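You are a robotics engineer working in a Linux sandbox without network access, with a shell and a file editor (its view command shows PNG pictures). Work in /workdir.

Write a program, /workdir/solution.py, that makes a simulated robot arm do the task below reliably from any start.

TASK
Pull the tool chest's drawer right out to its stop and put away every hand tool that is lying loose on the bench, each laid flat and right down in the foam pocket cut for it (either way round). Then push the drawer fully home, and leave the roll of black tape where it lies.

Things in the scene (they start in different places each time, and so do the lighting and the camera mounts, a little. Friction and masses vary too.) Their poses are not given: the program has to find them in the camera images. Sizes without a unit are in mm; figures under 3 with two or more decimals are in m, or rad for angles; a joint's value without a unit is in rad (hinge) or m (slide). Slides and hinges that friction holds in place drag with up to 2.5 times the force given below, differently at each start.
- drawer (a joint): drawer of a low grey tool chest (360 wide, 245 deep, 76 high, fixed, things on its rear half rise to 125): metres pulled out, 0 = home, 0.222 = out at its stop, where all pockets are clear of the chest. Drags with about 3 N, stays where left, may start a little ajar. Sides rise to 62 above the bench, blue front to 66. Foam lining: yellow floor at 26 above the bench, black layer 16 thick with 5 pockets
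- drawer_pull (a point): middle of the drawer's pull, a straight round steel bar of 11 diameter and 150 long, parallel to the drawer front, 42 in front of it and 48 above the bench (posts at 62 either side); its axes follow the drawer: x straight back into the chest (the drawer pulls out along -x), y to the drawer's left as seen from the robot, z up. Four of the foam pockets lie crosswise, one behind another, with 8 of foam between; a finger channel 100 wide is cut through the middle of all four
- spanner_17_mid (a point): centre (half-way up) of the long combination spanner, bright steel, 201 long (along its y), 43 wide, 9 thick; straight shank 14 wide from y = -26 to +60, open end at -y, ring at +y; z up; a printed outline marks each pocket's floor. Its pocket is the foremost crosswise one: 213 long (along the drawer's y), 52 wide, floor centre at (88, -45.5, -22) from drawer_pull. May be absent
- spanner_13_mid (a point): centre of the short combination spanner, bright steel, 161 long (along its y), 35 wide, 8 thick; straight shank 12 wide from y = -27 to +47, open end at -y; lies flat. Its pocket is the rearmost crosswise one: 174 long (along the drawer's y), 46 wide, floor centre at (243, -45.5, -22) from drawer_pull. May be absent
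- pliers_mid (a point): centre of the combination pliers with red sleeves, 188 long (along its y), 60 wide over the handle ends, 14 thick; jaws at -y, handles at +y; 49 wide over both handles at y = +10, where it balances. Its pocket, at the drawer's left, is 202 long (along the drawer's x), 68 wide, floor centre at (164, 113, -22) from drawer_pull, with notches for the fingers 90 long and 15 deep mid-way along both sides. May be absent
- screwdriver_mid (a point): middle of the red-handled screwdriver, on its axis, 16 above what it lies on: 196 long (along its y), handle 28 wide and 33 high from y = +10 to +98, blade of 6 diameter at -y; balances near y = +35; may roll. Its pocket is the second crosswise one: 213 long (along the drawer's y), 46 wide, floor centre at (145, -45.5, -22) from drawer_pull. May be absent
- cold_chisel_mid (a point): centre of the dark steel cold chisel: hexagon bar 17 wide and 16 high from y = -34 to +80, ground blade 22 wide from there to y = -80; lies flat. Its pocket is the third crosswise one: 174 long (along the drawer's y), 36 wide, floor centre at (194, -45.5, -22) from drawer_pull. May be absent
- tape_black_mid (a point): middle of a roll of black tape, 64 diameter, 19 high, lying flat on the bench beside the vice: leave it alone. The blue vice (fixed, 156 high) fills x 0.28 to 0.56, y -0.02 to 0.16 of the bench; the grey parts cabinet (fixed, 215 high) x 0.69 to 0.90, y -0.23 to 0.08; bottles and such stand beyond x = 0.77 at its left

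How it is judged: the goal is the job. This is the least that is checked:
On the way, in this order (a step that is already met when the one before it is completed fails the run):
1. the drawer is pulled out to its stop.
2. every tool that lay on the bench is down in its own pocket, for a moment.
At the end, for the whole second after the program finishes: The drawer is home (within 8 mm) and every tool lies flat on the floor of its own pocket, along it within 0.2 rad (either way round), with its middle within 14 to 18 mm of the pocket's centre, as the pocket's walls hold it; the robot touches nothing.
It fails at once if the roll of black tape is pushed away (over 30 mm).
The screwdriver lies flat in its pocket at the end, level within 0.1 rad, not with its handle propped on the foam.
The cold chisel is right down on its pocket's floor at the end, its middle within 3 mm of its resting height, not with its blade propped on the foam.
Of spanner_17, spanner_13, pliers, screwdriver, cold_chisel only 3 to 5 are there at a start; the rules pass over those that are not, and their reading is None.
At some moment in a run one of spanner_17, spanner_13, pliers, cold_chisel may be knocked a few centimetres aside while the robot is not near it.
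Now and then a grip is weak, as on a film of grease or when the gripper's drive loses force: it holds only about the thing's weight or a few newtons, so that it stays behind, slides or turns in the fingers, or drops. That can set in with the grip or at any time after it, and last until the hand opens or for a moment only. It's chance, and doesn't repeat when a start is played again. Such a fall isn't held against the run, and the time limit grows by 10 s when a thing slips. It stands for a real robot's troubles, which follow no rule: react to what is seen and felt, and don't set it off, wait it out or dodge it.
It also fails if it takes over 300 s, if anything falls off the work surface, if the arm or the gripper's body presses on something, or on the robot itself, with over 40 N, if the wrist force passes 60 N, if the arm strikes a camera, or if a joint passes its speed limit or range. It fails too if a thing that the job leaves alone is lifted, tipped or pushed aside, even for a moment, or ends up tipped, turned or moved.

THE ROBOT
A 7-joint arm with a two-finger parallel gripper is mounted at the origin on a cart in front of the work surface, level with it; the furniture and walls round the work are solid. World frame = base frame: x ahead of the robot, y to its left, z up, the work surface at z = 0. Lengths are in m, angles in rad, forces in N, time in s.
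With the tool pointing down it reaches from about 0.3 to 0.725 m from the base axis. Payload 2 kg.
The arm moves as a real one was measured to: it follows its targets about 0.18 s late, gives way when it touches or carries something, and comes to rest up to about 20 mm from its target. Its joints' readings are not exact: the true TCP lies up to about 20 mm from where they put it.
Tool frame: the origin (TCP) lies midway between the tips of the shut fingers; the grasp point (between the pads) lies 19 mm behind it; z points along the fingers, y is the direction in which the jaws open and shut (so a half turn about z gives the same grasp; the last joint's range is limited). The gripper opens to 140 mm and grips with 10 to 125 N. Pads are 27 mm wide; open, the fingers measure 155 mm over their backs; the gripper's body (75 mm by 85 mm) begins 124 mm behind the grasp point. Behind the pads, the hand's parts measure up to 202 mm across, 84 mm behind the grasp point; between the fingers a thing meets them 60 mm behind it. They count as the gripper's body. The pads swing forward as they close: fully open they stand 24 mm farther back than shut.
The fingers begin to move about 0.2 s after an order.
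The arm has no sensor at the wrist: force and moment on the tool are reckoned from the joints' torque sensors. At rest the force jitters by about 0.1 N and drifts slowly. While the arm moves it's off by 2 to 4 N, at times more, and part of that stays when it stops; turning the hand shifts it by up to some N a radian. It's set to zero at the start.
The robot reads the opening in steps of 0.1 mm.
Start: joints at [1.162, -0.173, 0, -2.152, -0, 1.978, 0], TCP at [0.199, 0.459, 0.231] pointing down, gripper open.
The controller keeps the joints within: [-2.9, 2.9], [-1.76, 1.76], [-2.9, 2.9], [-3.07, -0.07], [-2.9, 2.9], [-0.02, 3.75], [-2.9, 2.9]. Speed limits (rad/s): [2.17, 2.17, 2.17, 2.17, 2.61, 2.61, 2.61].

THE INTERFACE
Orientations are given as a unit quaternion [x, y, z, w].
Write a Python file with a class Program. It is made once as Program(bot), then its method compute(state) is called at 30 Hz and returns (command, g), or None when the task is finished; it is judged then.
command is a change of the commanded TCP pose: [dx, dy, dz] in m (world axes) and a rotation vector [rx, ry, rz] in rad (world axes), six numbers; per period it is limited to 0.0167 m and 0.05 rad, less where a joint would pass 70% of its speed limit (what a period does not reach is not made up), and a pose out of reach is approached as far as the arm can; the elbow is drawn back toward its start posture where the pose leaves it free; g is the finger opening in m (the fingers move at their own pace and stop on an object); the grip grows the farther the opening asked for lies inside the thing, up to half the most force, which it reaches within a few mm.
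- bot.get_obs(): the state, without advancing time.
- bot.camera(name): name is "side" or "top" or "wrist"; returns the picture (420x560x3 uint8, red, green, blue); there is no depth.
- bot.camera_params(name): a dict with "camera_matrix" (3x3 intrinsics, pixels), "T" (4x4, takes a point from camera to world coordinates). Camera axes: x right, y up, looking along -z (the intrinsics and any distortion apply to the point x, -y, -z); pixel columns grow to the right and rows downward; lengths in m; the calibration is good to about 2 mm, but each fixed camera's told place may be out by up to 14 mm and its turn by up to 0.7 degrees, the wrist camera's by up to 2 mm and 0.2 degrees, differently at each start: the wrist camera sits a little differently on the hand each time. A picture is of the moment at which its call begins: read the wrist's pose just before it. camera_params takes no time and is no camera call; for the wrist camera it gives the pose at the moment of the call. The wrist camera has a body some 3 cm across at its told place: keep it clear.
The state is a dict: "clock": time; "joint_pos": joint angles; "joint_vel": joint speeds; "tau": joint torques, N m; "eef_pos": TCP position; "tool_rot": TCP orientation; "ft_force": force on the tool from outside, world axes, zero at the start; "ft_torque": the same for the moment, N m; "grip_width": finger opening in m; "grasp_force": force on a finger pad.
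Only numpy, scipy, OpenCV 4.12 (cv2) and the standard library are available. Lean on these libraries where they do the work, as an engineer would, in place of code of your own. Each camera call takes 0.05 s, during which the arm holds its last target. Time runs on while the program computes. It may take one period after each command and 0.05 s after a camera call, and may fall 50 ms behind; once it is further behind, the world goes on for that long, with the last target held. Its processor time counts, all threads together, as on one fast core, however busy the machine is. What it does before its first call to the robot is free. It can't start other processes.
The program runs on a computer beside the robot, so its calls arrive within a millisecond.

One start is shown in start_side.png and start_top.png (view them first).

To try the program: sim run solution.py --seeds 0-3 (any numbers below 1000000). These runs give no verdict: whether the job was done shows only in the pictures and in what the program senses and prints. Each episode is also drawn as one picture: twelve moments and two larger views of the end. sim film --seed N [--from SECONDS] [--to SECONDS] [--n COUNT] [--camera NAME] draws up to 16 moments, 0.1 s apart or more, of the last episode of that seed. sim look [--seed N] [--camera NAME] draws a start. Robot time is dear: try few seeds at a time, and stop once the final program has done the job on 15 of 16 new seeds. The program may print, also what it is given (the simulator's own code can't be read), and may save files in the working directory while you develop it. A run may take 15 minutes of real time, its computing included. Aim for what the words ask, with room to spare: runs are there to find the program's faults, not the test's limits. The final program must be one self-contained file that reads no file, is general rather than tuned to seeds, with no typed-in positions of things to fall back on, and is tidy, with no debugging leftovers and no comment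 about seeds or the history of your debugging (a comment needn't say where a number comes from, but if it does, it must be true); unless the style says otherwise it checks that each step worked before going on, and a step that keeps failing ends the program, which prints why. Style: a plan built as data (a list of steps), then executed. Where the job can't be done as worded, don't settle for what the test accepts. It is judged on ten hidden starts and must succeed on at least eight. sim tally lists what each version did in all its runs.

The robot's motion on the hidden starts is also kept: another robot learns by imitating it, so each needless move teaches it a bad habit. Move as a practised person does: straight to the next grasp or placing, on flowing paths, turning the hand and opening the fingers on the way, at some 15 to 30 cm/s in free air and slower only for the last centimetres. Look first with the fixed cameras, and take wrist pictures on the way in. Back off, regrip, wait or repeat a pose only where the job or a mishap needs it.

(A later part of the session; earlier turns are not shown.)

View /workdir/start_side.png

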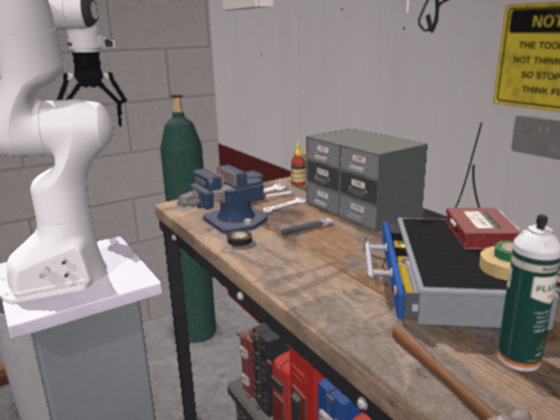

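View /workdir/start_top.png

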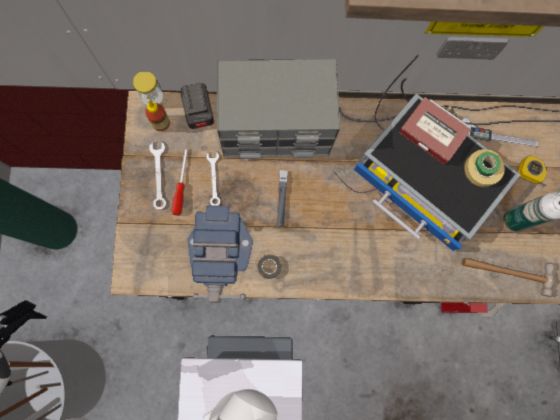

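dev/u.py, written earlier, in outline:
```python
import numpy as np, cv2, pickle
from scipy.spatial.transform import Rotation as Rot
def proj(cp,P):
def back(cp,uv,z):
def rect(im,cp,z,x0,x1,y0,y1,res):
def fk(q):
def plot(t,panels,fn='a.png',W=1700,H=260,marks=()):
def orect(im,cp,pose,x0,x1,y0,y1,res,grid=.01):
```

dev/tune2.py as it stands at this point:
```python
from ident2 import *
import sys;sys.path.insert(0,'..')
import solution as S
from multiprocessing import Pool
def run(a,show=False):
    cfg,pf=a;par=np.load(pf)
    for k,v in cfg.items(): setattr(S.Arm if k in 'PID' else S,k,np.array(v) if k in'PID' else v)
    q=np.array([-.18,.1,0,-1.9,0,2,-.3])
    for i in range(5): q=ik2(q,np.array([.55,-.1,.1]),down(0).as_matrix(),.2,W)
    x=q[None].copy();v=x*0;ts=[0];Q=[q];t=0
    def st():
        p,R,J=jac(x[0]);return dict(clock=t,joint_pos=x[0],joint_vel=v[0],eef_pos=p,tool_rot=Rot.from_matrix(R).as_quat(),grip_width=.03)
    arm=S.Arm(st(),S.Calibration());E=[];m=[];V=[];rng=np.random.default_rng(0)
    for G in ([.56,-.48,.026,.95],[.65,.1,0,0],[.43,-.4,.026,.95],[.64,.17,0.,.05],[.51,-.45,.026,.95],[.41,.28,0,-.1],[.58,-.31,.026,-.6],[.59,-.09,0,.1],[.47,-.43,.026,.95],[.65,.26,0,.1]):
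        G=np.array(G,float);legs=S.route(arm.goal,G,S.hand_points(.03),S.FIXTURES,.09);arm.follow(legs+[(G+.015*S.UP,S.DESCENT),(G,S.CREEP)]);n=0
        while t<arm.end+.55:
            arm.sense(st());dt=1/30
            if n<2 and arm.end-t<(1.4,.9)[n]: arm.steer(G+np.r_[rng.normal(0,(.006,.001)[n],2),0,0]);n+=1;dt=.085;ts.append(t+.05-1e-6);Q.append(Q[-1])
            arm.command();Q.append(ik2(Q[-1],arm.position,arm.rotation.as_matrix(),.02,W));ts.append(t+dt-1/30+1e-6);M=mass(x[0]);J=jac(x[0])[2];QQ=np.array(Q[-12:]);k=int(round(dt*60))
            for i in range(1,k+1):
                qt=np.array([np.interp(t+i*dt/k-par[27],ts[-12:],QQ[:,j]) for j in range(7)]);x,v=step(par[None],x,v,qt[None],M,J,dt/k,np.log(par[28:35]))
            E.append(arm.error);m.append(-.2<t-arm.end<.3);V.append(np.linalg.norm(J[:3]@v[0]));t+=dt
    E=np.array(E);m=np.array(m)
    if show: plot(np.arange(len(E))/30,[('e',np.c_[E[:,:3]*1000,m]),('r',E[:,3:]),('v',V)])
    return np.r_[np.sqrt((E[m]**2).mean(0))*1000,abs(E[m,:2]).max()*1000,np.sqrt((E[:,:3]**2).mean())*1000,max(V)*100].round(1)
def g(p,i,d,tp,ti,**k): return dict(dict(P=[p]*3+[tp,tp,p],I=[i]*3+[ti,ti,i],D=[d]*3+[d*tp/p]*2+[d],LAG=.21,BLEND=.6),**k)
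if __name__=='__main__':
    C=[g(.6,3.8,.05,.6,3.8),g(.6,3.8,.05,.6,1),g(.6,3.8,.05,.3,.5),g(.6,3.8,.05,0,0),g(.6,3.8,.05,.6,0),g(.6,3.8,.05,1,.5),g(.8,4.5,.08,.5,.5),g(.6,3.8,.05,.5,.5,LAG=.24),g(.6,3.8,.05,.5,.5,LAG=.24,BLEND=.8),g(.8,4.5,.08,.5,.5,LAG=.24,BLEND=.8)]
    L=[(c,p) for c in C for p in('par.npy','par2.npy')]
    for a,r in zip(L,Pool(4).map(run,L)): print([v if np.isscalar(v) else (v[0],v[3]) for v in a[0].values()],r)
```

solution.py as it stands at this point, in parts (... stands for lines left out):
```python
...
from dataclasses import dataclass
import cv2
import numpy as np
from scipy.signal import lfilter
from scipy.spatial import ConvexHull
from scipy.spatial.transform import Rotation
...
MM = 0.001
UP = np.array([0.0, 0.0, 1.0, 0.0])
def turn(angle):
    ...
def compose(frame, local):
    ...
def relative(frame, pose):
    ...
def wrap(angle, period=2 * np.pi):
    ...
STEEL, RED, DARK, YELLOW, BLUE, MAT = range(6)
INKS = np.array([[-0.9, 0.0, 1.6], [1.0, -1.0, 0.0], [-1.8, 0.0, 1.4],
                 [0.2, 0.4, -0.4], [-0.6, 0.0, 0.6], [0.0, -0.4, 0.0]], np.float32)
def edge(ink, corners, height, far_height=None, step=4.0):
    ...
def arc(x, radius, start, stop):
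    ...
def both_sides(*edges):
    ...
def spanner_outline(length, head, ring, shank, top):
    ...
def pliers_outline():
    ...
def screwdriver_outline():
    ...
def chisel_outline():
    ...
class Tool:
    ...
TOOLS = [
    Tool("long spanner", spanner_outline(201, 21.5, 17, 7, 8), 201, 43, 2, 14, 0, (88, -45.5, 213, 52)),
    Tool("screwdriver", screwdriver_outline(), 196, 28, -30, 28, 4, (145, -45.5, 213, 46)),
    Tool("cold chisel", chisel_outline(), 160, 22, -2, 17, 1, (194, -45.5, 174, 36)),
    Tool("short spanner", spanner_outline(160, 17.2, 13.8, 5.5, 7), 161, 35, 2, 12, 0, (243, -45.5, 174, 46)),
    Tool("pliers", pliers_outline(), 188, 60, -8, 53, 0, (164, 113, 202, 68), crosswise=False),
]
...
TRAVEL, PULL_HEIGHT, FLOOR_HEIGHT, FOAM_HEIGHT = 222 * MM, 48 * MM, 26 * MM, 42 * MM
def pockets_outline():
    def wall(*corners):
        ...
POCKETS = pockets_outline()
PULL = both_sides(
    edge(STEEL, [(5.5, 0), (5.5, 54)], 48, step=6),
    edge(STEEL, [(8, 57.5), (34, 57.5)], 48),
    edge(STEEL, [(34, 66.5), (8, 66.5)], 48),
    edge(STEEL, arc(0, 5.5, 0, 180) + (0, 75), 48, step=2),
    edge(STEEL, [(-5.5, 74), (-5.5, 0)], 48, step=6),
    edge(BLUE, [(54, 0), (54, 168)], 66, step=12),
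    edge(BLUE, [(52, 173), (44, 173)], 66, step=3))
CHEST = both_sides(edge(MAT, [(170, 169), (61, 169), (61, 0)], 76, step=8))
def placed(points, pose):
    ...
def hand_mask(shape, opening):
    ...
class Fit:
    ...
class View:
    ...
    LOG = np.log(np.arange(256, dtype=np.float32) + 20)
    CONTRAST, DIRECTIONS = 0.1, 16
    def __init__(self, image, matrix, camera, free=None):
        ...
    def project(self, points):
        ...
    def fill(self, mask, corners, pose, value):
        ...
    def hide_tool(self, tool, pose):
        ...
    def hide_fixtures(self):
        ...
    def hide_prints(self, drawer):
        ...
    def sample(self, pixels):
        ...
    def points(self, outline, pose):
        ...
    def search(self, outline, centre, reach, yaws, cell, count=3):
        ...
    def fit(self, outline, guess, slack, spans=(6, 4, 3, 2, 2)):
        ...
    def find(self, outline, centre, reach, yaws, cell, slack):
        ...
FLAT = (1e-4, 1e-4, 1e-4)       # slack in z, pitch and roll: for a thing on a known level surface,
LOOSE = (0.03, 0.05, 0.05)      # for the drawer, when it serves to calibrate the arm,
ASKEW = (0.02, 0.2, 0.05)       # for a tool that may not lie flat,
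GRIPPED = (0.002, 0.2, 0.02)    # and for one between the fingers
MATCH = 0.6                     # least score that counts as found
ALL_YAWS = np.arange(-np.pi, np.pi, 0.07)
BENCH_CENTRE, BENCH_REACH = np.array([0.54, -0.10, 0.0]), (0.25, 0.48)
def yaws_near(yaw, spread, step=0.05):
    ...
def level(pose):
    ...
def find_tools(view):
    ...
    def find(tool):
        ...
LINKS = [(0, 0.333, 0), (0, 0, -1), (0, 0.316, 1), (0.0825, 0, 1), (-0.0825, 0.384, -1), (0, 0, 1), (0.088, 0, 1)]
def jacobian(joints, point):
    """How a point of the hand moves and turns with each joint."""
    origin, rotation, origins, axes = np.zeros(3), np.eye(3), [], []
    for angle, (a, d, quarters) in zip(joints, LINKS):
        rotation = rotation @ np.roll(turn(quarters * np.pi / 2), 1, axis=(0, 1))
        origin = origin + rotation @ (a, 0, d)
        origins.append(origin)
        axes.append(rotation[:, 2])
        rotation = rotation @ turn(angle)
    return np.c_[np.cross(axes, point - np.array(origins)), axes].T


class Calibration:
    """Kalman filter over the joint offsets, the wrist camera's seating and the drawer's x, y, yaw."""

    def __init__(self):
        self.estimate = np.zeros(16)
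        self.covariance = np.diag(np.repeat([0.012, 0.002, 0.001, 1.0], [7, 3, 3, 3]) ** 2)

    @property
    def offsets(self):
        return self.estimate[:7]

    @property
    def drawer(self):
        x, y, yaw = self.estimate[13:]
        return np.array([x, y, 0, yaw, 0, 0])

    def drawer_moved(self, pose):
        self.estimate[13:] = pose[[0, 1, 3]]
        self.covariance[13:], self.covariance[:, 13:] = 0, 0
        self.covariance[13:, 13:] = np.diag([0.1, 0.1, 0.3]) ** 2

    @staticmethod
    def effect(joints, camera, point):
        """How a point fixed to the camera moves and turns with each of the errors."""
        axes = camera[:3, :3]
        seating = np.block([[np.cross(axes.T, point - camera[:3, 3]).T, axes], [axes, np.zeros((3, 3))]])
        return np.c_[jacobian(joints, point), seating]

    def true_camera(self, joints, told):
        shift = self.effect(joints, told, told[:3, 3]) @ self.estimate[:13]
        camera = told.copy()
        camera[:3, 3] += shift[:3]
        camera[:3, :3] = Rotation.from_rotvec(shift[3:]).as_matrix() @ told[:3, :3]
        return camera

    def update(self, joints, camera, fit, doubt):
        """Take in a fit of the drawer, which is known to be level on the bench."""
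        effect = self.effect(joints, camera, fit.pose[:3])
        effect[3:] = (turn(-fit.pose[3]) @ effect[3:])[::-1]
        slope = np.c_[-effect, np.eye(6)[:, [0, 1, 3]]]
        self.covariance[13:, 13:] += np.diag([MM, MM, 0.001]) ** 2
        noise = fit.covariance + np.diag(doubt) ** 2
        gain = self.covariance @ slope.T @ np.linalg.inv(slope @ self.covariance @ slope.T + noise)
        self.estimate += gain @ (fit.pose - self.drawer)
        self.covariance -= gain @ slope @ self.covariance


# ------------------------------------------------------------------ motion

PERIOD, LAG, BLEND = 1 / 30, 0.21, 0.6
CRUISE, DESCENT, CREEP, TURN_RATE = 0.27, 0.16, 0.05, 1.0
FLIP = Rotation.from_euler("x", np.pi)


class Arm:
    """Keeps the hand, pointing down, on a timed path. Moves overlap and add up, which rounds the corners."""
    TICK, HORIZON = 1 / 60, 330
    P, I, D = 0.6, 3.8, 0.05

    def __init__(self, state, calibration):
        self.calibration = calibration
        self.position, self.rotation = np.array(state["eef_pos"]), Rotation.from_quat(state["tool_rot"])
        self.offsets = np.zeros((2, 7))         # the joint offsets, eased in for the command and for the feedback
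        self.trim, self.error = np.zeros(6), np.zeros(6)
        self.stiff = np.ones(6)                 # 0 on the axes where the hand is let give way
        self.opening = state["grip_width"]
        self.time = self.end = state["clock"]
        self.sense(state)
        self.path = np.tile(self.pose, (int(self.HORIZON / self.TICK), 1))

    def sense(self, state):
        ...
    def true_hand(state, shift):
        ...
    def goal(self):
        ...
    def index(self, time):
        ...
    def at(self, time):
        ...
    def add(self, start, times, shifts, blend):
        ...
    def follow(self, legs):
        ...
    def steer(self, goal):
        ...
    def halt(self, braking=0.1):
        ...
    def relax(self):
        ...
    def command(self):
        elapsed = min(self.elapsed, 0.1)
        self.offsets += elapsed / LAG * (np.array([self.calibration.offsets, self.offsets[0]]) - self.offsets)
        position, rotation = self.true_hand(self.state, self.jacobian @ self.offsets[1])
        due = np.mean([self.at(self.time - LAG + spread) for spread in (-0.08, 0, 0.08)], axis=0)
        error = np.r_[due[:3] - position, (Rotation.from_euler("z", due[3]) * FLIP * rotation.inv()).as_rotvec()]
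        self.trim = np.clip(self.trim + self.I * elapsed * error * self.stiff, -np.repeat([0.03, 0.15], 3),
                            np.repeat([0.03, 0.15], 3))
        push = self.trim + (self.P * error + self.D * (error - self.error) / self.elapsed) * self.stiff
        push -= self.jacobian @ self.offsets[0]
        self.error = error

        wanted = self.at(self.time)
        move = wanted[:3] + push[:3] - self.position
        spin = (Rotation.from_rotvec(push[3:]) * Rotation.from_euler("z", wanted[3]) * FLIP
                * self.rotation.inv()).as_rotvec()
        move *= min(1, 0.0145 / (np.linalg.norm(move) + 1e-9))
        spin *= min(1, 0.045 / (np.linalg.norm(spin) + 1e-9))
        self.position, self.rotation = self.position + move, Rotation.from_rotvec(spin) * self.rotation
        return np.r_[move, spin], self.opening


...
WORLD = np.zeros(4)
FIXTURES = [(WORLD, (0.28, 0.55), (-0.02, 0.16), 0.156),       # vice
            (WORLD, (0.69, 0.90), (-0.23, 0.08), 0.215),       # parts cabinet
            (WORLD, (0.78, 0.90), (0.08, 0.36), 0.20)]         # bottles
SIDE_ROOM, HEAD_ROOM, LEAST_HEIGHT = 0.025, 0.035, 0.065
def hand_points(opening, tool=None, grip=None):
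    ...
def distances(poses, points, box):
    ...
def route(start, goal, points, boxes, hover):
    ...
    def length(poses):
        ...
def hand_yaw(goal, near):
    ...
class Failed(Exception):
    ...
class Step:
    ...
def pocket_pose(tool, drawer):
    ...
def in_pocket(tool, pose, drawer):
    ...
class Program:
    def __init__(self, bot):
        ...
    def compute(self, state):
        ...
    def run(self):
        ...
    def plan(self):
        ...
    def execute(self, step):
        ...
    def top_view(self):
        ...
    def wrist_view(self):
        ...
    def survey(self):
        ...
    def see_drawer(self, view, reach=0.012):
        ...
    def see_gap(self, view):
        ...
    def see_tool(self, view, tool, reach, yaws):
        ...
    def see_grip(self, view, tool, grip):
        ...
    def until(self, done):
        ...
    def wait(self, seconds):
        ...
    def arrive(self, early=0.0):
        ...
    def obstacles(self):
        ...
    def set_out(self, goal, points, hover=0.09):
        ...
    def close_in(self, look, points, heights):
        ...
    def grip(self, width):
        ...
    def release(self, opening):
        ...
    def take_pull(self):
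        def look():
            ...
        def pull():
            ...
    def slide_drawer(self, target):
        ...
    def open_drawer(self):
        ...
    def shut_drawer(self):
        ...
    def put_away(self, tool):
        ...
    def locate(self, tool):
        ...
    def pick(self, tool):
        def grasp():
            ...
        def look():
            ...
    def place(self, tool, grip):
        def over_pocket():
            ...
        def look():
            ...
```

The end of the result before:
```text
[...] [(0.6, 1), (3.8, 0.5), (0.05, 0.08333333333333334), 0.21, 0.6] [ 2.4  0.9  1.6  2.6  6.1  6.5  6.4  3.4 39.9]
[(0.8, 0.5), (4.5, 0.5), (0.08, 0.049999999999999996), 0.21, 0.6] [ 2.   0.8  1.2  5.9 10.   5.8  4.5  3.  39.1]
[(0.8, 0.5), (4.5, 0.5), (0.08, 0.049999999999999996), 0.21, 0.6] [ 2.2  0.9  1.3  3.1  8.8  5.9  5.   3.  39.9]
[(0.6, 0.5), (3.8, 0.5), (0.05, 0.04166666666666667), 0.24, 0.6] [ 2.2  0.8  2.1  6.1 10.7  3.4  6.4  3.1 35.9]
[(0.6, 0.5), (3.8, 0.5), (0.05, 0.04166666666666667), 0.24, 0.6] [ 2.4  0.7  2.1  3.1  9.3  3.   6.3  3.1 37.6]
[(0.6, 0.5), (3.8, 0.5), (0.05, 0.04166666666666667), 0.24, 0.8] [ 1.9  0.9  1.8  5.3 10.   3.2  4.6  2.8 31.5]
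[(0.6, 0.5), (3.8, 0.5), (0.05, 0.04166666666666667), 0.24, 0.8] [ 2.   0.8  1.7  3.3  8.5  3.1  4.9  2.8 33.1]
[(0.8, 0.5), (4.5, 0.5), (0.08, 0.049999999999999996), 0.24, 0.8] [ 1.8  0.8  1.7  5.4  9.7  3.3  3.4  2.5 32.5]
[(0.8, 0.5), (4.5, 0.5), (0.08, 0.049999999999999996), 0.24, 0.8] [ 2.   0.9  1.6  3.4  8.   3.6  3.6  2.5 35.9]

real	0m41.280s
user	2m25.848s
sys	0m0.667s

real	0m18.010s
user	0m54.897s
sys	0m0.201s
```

```bash
cd /workdir; python3 - <<'E'
s=open('solution.py').read()
s=s.replace('''    P, I, D = 0.6, 3.8, 0.05
''','''    P, I, D = 0.6, 3.8, 0.05
    DRAG = np.zeros(7)
    LEAD, SPAN = 0.05, 0.01
''')
s=s.replace('''        push -= self.jacobian @ self.offsets[0]
''','''        stride = self.at(self.time + self.LEAD + PERIOD) - self.at(self.time + self.LEAD)
        turns = np.linalg.solve(np.delete(self.jacobian, 2, axis=1), np.r_[stride[:3], 0, 0, stride[3]])
        self.heading = np.clip(self.heading + np.insert(turns, 2, 0) / self.SPAN, -1, 1)
        push += self.jacobian @ (self.DRAG * self.heading - self.offsets[0])
''')
s=s.replace("        self.stiff = np.ones(6) ","        self.heading = np.zeros(7)\n        self.stiff = np.ones(6) ")
open('solution.py','w').write(s)
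s=open('dev/tune2.py').read()
s=s.replace("S.Arm if k in 'PID' else S,k,np.array(v) if k in'PID' else v","S.Arm if k in ('P','I','D','DRAG','LEAD','SPAN') else S,k,np.array(v) if isinstance(v,list) else v")
s=s[:s.index("if __name__")]
open('dev/tune2.py','w').write(s)
E
cd dev; cat > tune3.py <<'E'
from tune2 import *
par=np.load('par2.npy')
for q in([0,.5,0,-1.65,0,2.15,0],[0,.1,0,-2.3,0,2.4,0]):
    J=jac(np.array(q))[2];K=J.T@np.diag(par[[0,0,0,1,1,1]])@J+np.diag(par[4:11]);print((np.linalg.inv(K)*par[18:25]).round(3))
def cfg(x): return g(.6,3.8,.06,.6,2.,LAG=x[0],BLEND=.75,DRAG=[x[1],x[2],0,x[3],x[4],x[5],x[6]],LEAD=x[7],SPAN=x[8])
def cost(x):
    r=np.mean([run((cfg(x),p)) for p in('par.npy','par2.npy')],0);return r[0]+r[1]+r[2]*.7+.1*r[3:6].sum()+.2*r[6]+.6*r[7],r
if __name__=='__main__':
    x=np.array([.22,.002,.005,.01,.005,.01,.01,.05,.01]);st=np.array([.02,.002,.004,.006,.005,.008,.008,.05,.005]);P=Pool(4)
    print(cost(x*[1,0,0,0,0,0,0,1,1]));best=cost(x);print(best);rng=np.random.default_rng(1)
    for it in range(14):
        X=[np.maximum(x+st*rng.normal(size=9)*.6,[0,0,0,0,0,0,0,-.1,.003]) for _ in range(8)]
        for xx,c in zip(X,P.map(cost,X)):
            if c[0]<best[0]: best=c;x=xx
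    print(x,best);run((cfg(x),'par2.npy'),True)
E
time python3 tune3.py
```

View /workdir/dev/a.png

```text
[[ 0.001 -0.    -0.002 -0.    -0.003 -0.     0.   ]
 [-0.     0.011 -0.     0.008 -0.    -0.001  0.   ]
 [-0.    -0.     0.004 -0.    -0.001 -0.     0.   ]
 [-0.     0.009 -0.     0.016 -0.    -0.011 -0.   ]
 [-0.    -0.    -0.001 -0.     0.02  -0.    -0.   ]
 [-0.    -0.001 -0.    -0.006 -0.     0.025 -0.   ]
 [ 0.001  0.     0.001 -0.    -0.008 -0.     0.019]]
[[ 0.002 -0.    -0.002 -0.    -0.002 -0.     0.   ]
 [-0.     0.013 -0.     0.007 -0.    -0.     0.   ]
 [-0.    -0.     0.004 -0.    -0.001 -0.     0.   ]
 [-0.     0.008 -0.     0.013  0.    -0.011 -0.   ]
 [-0.    -0.    -0.     0.     0.02  -0.    -0.001]
 [-0.    -0.    -0.    -0.006 -0.     0.026 -0.   ]
 [ 0.001  0.     0.002 -0.    -0.01  -0.     0.019]]
(np.float64(8.075000000000001), array([ 2.25,  0.9 ,  1.15,  4.75,  4.2 ,  4.65,  5.1 ,  2.9 , 35.1 ]))
(np.float64(7.575), array([ 1.9 ,  0.8 ,  1.05,  5.1 ,  4.4 ,  4.6 ,  5.25,  2.8 , 35.  ]))
[ 0.2397  0.0002  0.0064  0.0074  0.0093  0.0134  0.0039 -0.0816  0.003 ] (np.float64(6.625), array([ 1.6 ,  0.55,  1.3 ,  4.65,  3.5 ,  2.6 ,  5.25,  2.4 , 33.15]))

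real	3m5.860s
user	10m56.778s
sys	0m0.404s
```

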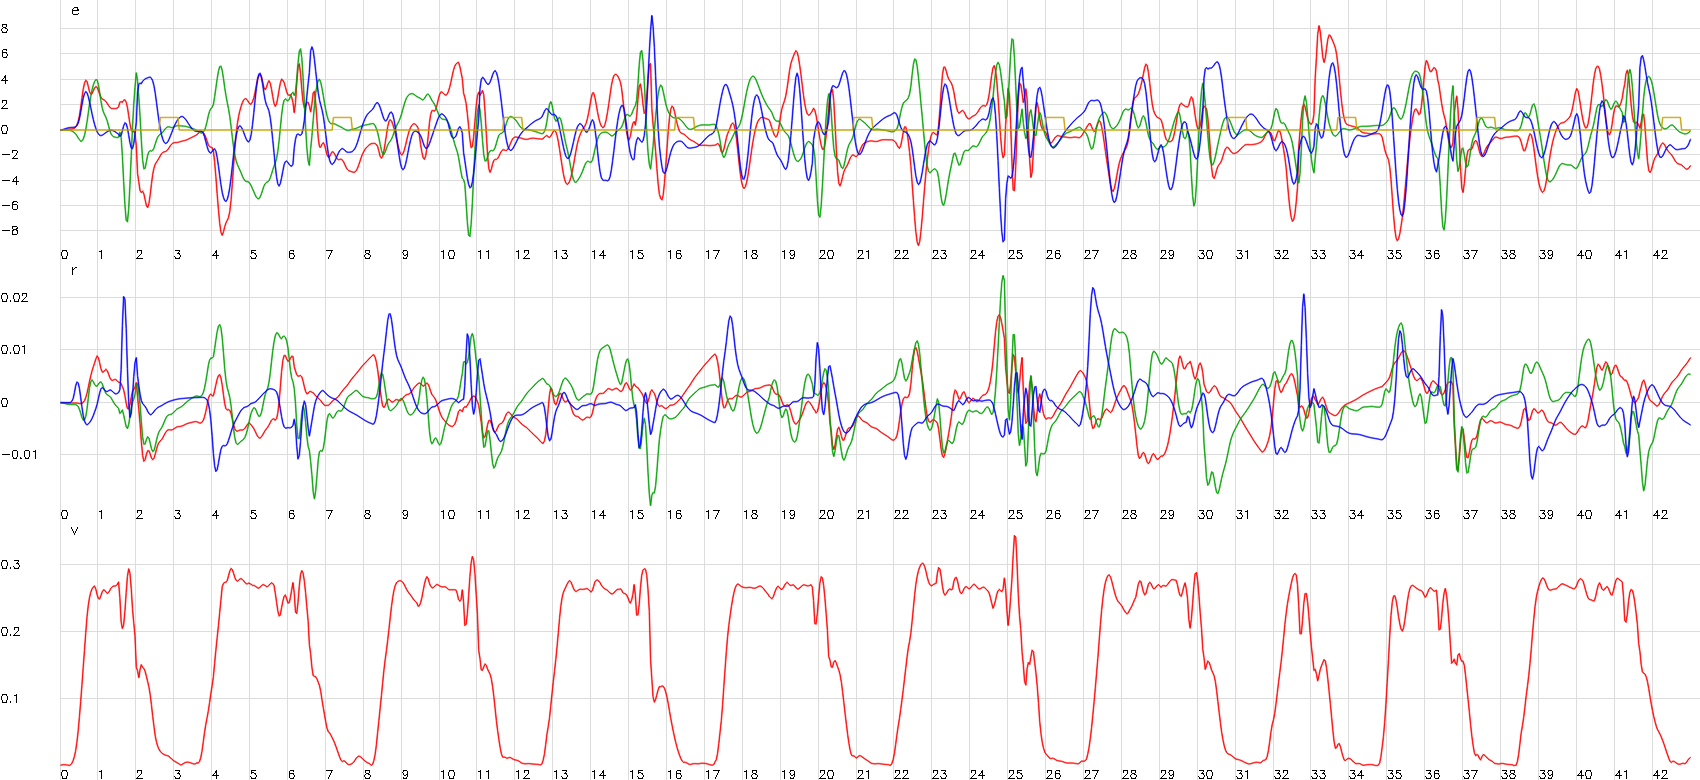

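```bash
cd /workdir; sed -i 's/self.DRAG \* self.heading/self.DRAG @ self.heading/; s/DRAG = np.zeros(7)/DRAG = np.zeros((7, 7))/' solution.py; cd dev; sed -i 's/(G+.015\*S.UP,S.DESCENT)/(G+S.CH*S.UP,S.DESCENT)/; s/m.append(-.2<t-arm.end<.3)/m.append(arm.pose[2]-G[2]<.018 and -1<t-arm.end<.3)/; s/if n<2 and arm.end-t<(1.4,.9)\[n\]/if n<2 and (np.linalg.norm((arm.pose-G)[:2])<.05 if n==0 else arm.pose[2]-G[2]<.065)/' tune2.py; cat > tune4.py <<'E'
from tune2 import *
M=np.zeros((7,7));M[1,1]=.012;M[1,3]=M[3,1]=.008;M[3,3]=.015;M[3,5]=-.011;M[5,3]=-.006;M[5,5]=.025;M[4,4]=.02;M[6,6]=.018
def c(p=.7,i=4.2,d=.06,ti=2,f=0,**k): return g(p,i,d,p,ti,**dict(dict(LAG=.23,BLEND=.75,DRAG=M*f,LEAD=0,SPAN=.004,CH=.015,CREEP=.05,DESCENT=.16),**k))
C=dict(base=c(),ff5=c(f=.5),ff8=c(f=.8),ff8l=c(f=.8,LAG=.2),ff8s=c(f=.8,LAG=.21,SPAN=.01),ch=c(CH=.028),chff=c(CH=.028,f=.6,LAG=.21),hi=c(.9,5.5,.08,CH=.028),hi2=c(.9,5.5,.08,4,CH=.028),d=c(DESCENT=.12,CH=.022),ch2=c(CH=.035,CREEP=.06),lag=c(CH=.028,LAG=.26))
L=[(v,p) for v in C.values() for p in('par.npy','par2.npy')];R=Pool(4).map(run,L)
for i,k in enumerate(C): print(k,R[2*i],R[2*i+1])
E
python3 tune4.py
```

```text
base [ 2.6  1.   1.2  4.4  6.2  4.6  5.8  2.5 31.6] [ 2.6  1.   1.2  3.5  5.7  4.5  6.2  2.5 31.4]
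ff5 [ 2.3  0.9  1.2  4.1  5.   3.7  5.7  2.1 30.4] [ 2.3  0.9  1.2  3.   4.5  3.4  5.9  2.1 30.3]
ff8 [ 2.   0.9  1.3  3.9  4.3  3.3  5.7  1.9 30.5] [ 2.   0.9  1.2  2.6  3.8  2.8  5.8  1.9 30.4]
ff8l [ 2.   0.9  1.9  4.2  4.3  6.6  5.4  2.1 31.9] [ 2.1  0.9  2.   2.6  4.   6.4  5.5  2.2 31.3]
ff8s [ 1.7  0.9  1.7  4.1  4.2  5.7  4.9  1.9 30.8] [ 1.8  0.8  1.6  2.8  3.7  5.5  5.3  2.  31.1]
ch [ 2.   0.7  1.1  4.2  4.5  4.2  6.1  2.5 31.5] [ 2.   0.8  1.   3.3  3.9  4.   6.4  2.5 31.4]
chff [ 1.6  0.7  0.9  4.4  3.6  4.7  4.9  2.1 31.3] [ 1.7  0.7  0.8  2.9  3.   4.9  5.1  2.2 31. ]
hi [ 1.6  0.8  1.1  4.   4.4  4.2  5.4  2.2 31.2] [ 1.6  0.9  1.   3.4  4.   5.   5.7  2.2 30.7]
hi2 [ 1.5  0.8  1.2  3.   3.   3.9  5.3  2.2 30.6] [ 1.5  0.8  1.1  2.9  3.1  4.3  5.3  2.3 31.3]
d [ 1.6  0.6  1.   4.2  4.7  4.2  5.6  2.5 31.5] [ 1.6  0.6  1.   3.3  4.2  4.2  5.9  2.5 31.4]
ch2 [ 1.9  0.7  1.   4.1  4.2  4.2  6.2  2.5 31.5] [ 1.8  0.8  0.9  3.1  3.7  4.2  6.6  2.5 31.4]
lag [ 2.1  0.8  1.6  3.9  4.4  2.6  5.8  2.6 29.7] [ 2.1  0.8  1.5  3.2  3.6  2.3  6.3  2.6 29.4]
```

```bash
cd /workdir/dev; sed -i 's/m.append(arm.pose\[2\]-G\[2\]<.018 and -1<t-arm.end<.3)/m.append(arm.pose[2]-G[2]<.018 and -1<t-arm.end<.3 and n==2);QD.append(v[0])/; s/E=\[\];m=\[\]/QD=[];E=[];m=[]/; s/,(.v.,V)\]/,("v",V),("qd",np.clip(QD,-.15,.15))]/' tune2.py; cat >> tune4.py <<'E'
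run((c(.8,4.8,.07,3,.7,CH=.025,LAG=.22,SPAN=.01),'par2.npy'),True)
E
python3 tune4.py >/dev/null
```

View /workdir/dev/a.png

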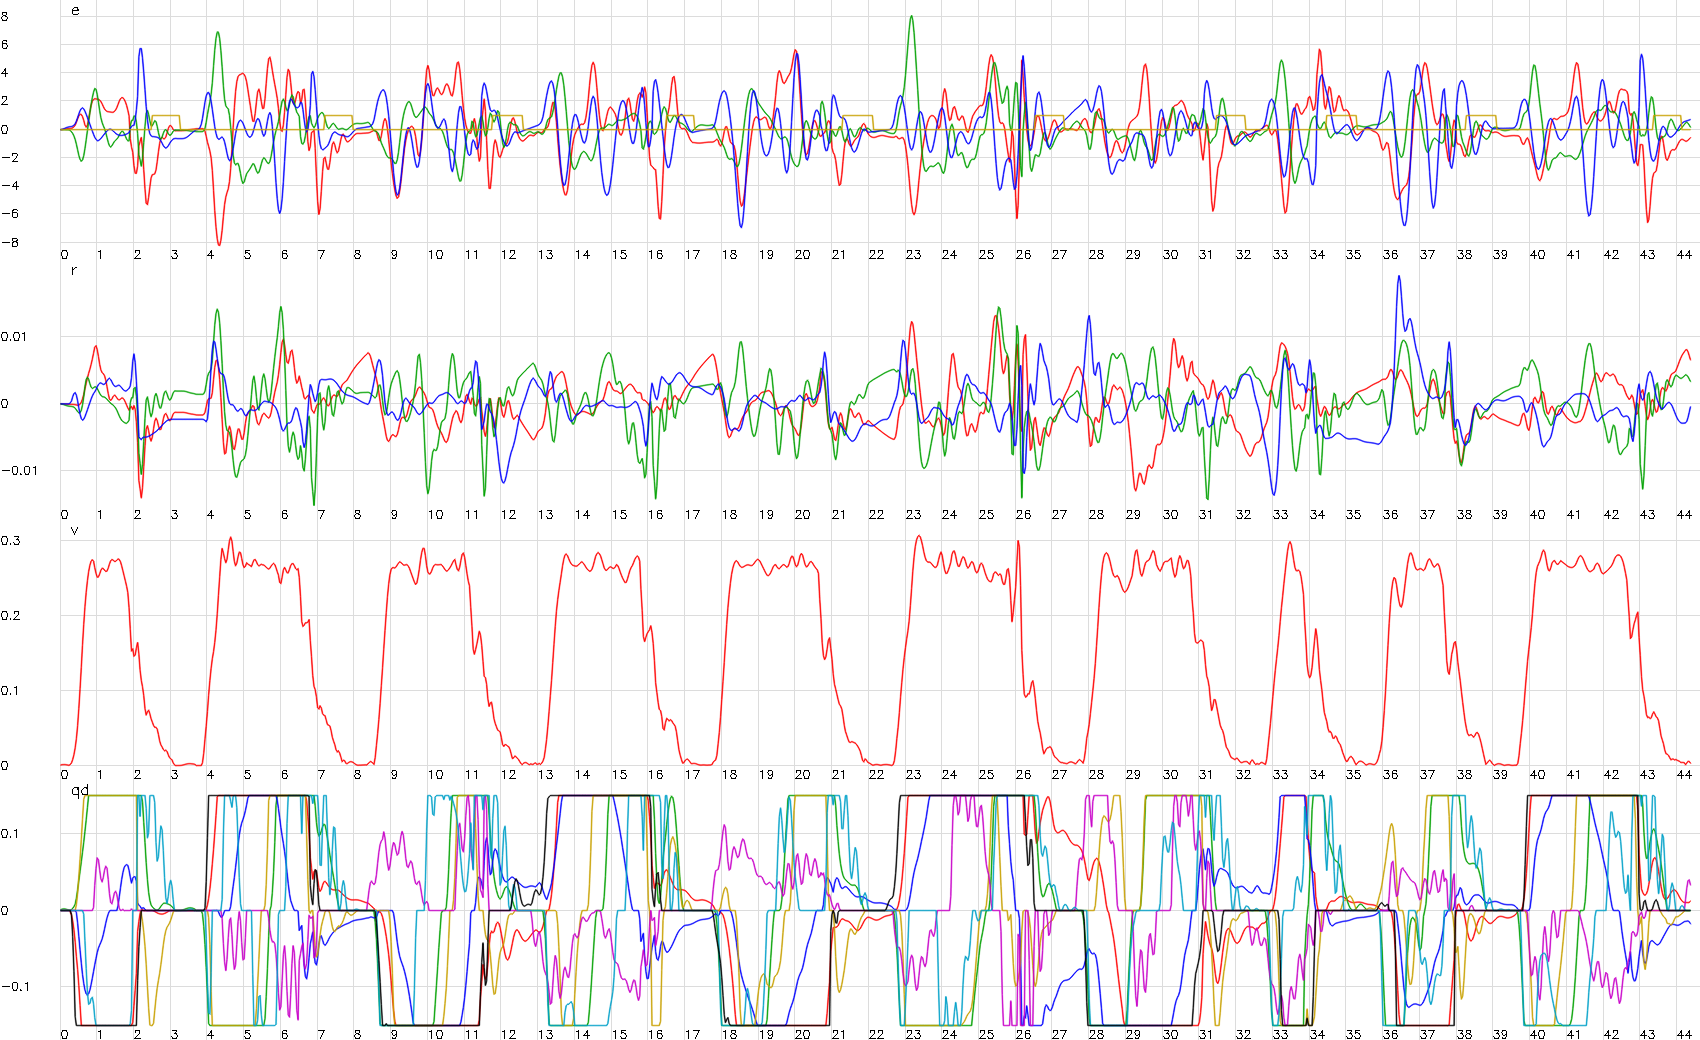

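```bash
cd /workdir/dev; cat > t4.py <<'E'
from u import *
import sys;sys.path.insert(0,'..')
import solution as S
C=S.Calibration();C.estimate[:13]=[0,0.0061,0.0094,-0.0044,0.0212,-0.0123,-0.0184,0.0013,0.0027,0.0008,0.0004,-0.0004,-0.0001]
w1=[i for i in pickle.load(open('e1.pkl','rb'))[1] if i[0]=='wrist'];w2=pickle.load(open('e2.pkl','rb'))[1];o=[]
for w,D in [(w2[1],(.547,-.414)),(w2[3],(.3826,-.2984)),(w2[4],(.3826,-.2984)),(w1[11],(.547,-.414)),(w1[14],(.547,-.414)),(w2[7],(.3826,-.2984))]:
    cp=dict(w[2],T=C.true_camera(w[3]['joint_pos'],w[2]['T']));v=S.View(w[1],cp['camera_matrix'],cp['T'],S.hand_mask((420,560),w[3]['grip_width']))
    D=np.r_[D,0,-.614,0,0];f=v.fit(S.PULL,D,S.LOOSE);print(((f.pose-D)*1000).round(1),f.score)
    r=orect(w[1],cp,D[:4]+[0,0,.048,0],-.015,.075,-.19,.19,.00025,0)
    P=(back(cp,v.project(S.placed(v.points(S.PULL,D),D)),.048)-D[:3])@S.turn(D[3])
    for p in P: cv2.circle(r,(int((p[0]+.015)/.00025),int((p[1]+.19)/.00025)),2,(0,0,255),-1)
    o.append(r)
cv2.imwrite('a.png',np.hstack(o[:5]))
E
python3 t4.py
```

View /workdir/dev/a.png

```text
[ 1.   1.5 -1.8  1.9 -7.4 28.6] 0.992535082186951
[  2.1   0.9  -3.1   1.8 -16.4  26.8] 0.964721577720041
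[  1.2  -1.3   2.2   0.8 -12.4  -4.1] 0.8718096100599839
[  1.3   0.4  -2.4   5.2 -13.5  28.3] 0.970927512551517
[ 0.2  0.5 -5.3 -3.2  6.5 23.3] 0.896559685431693
[ 1.   2.3  5.4 -4.1 39.5 27.7] 0.9152359232971757
```

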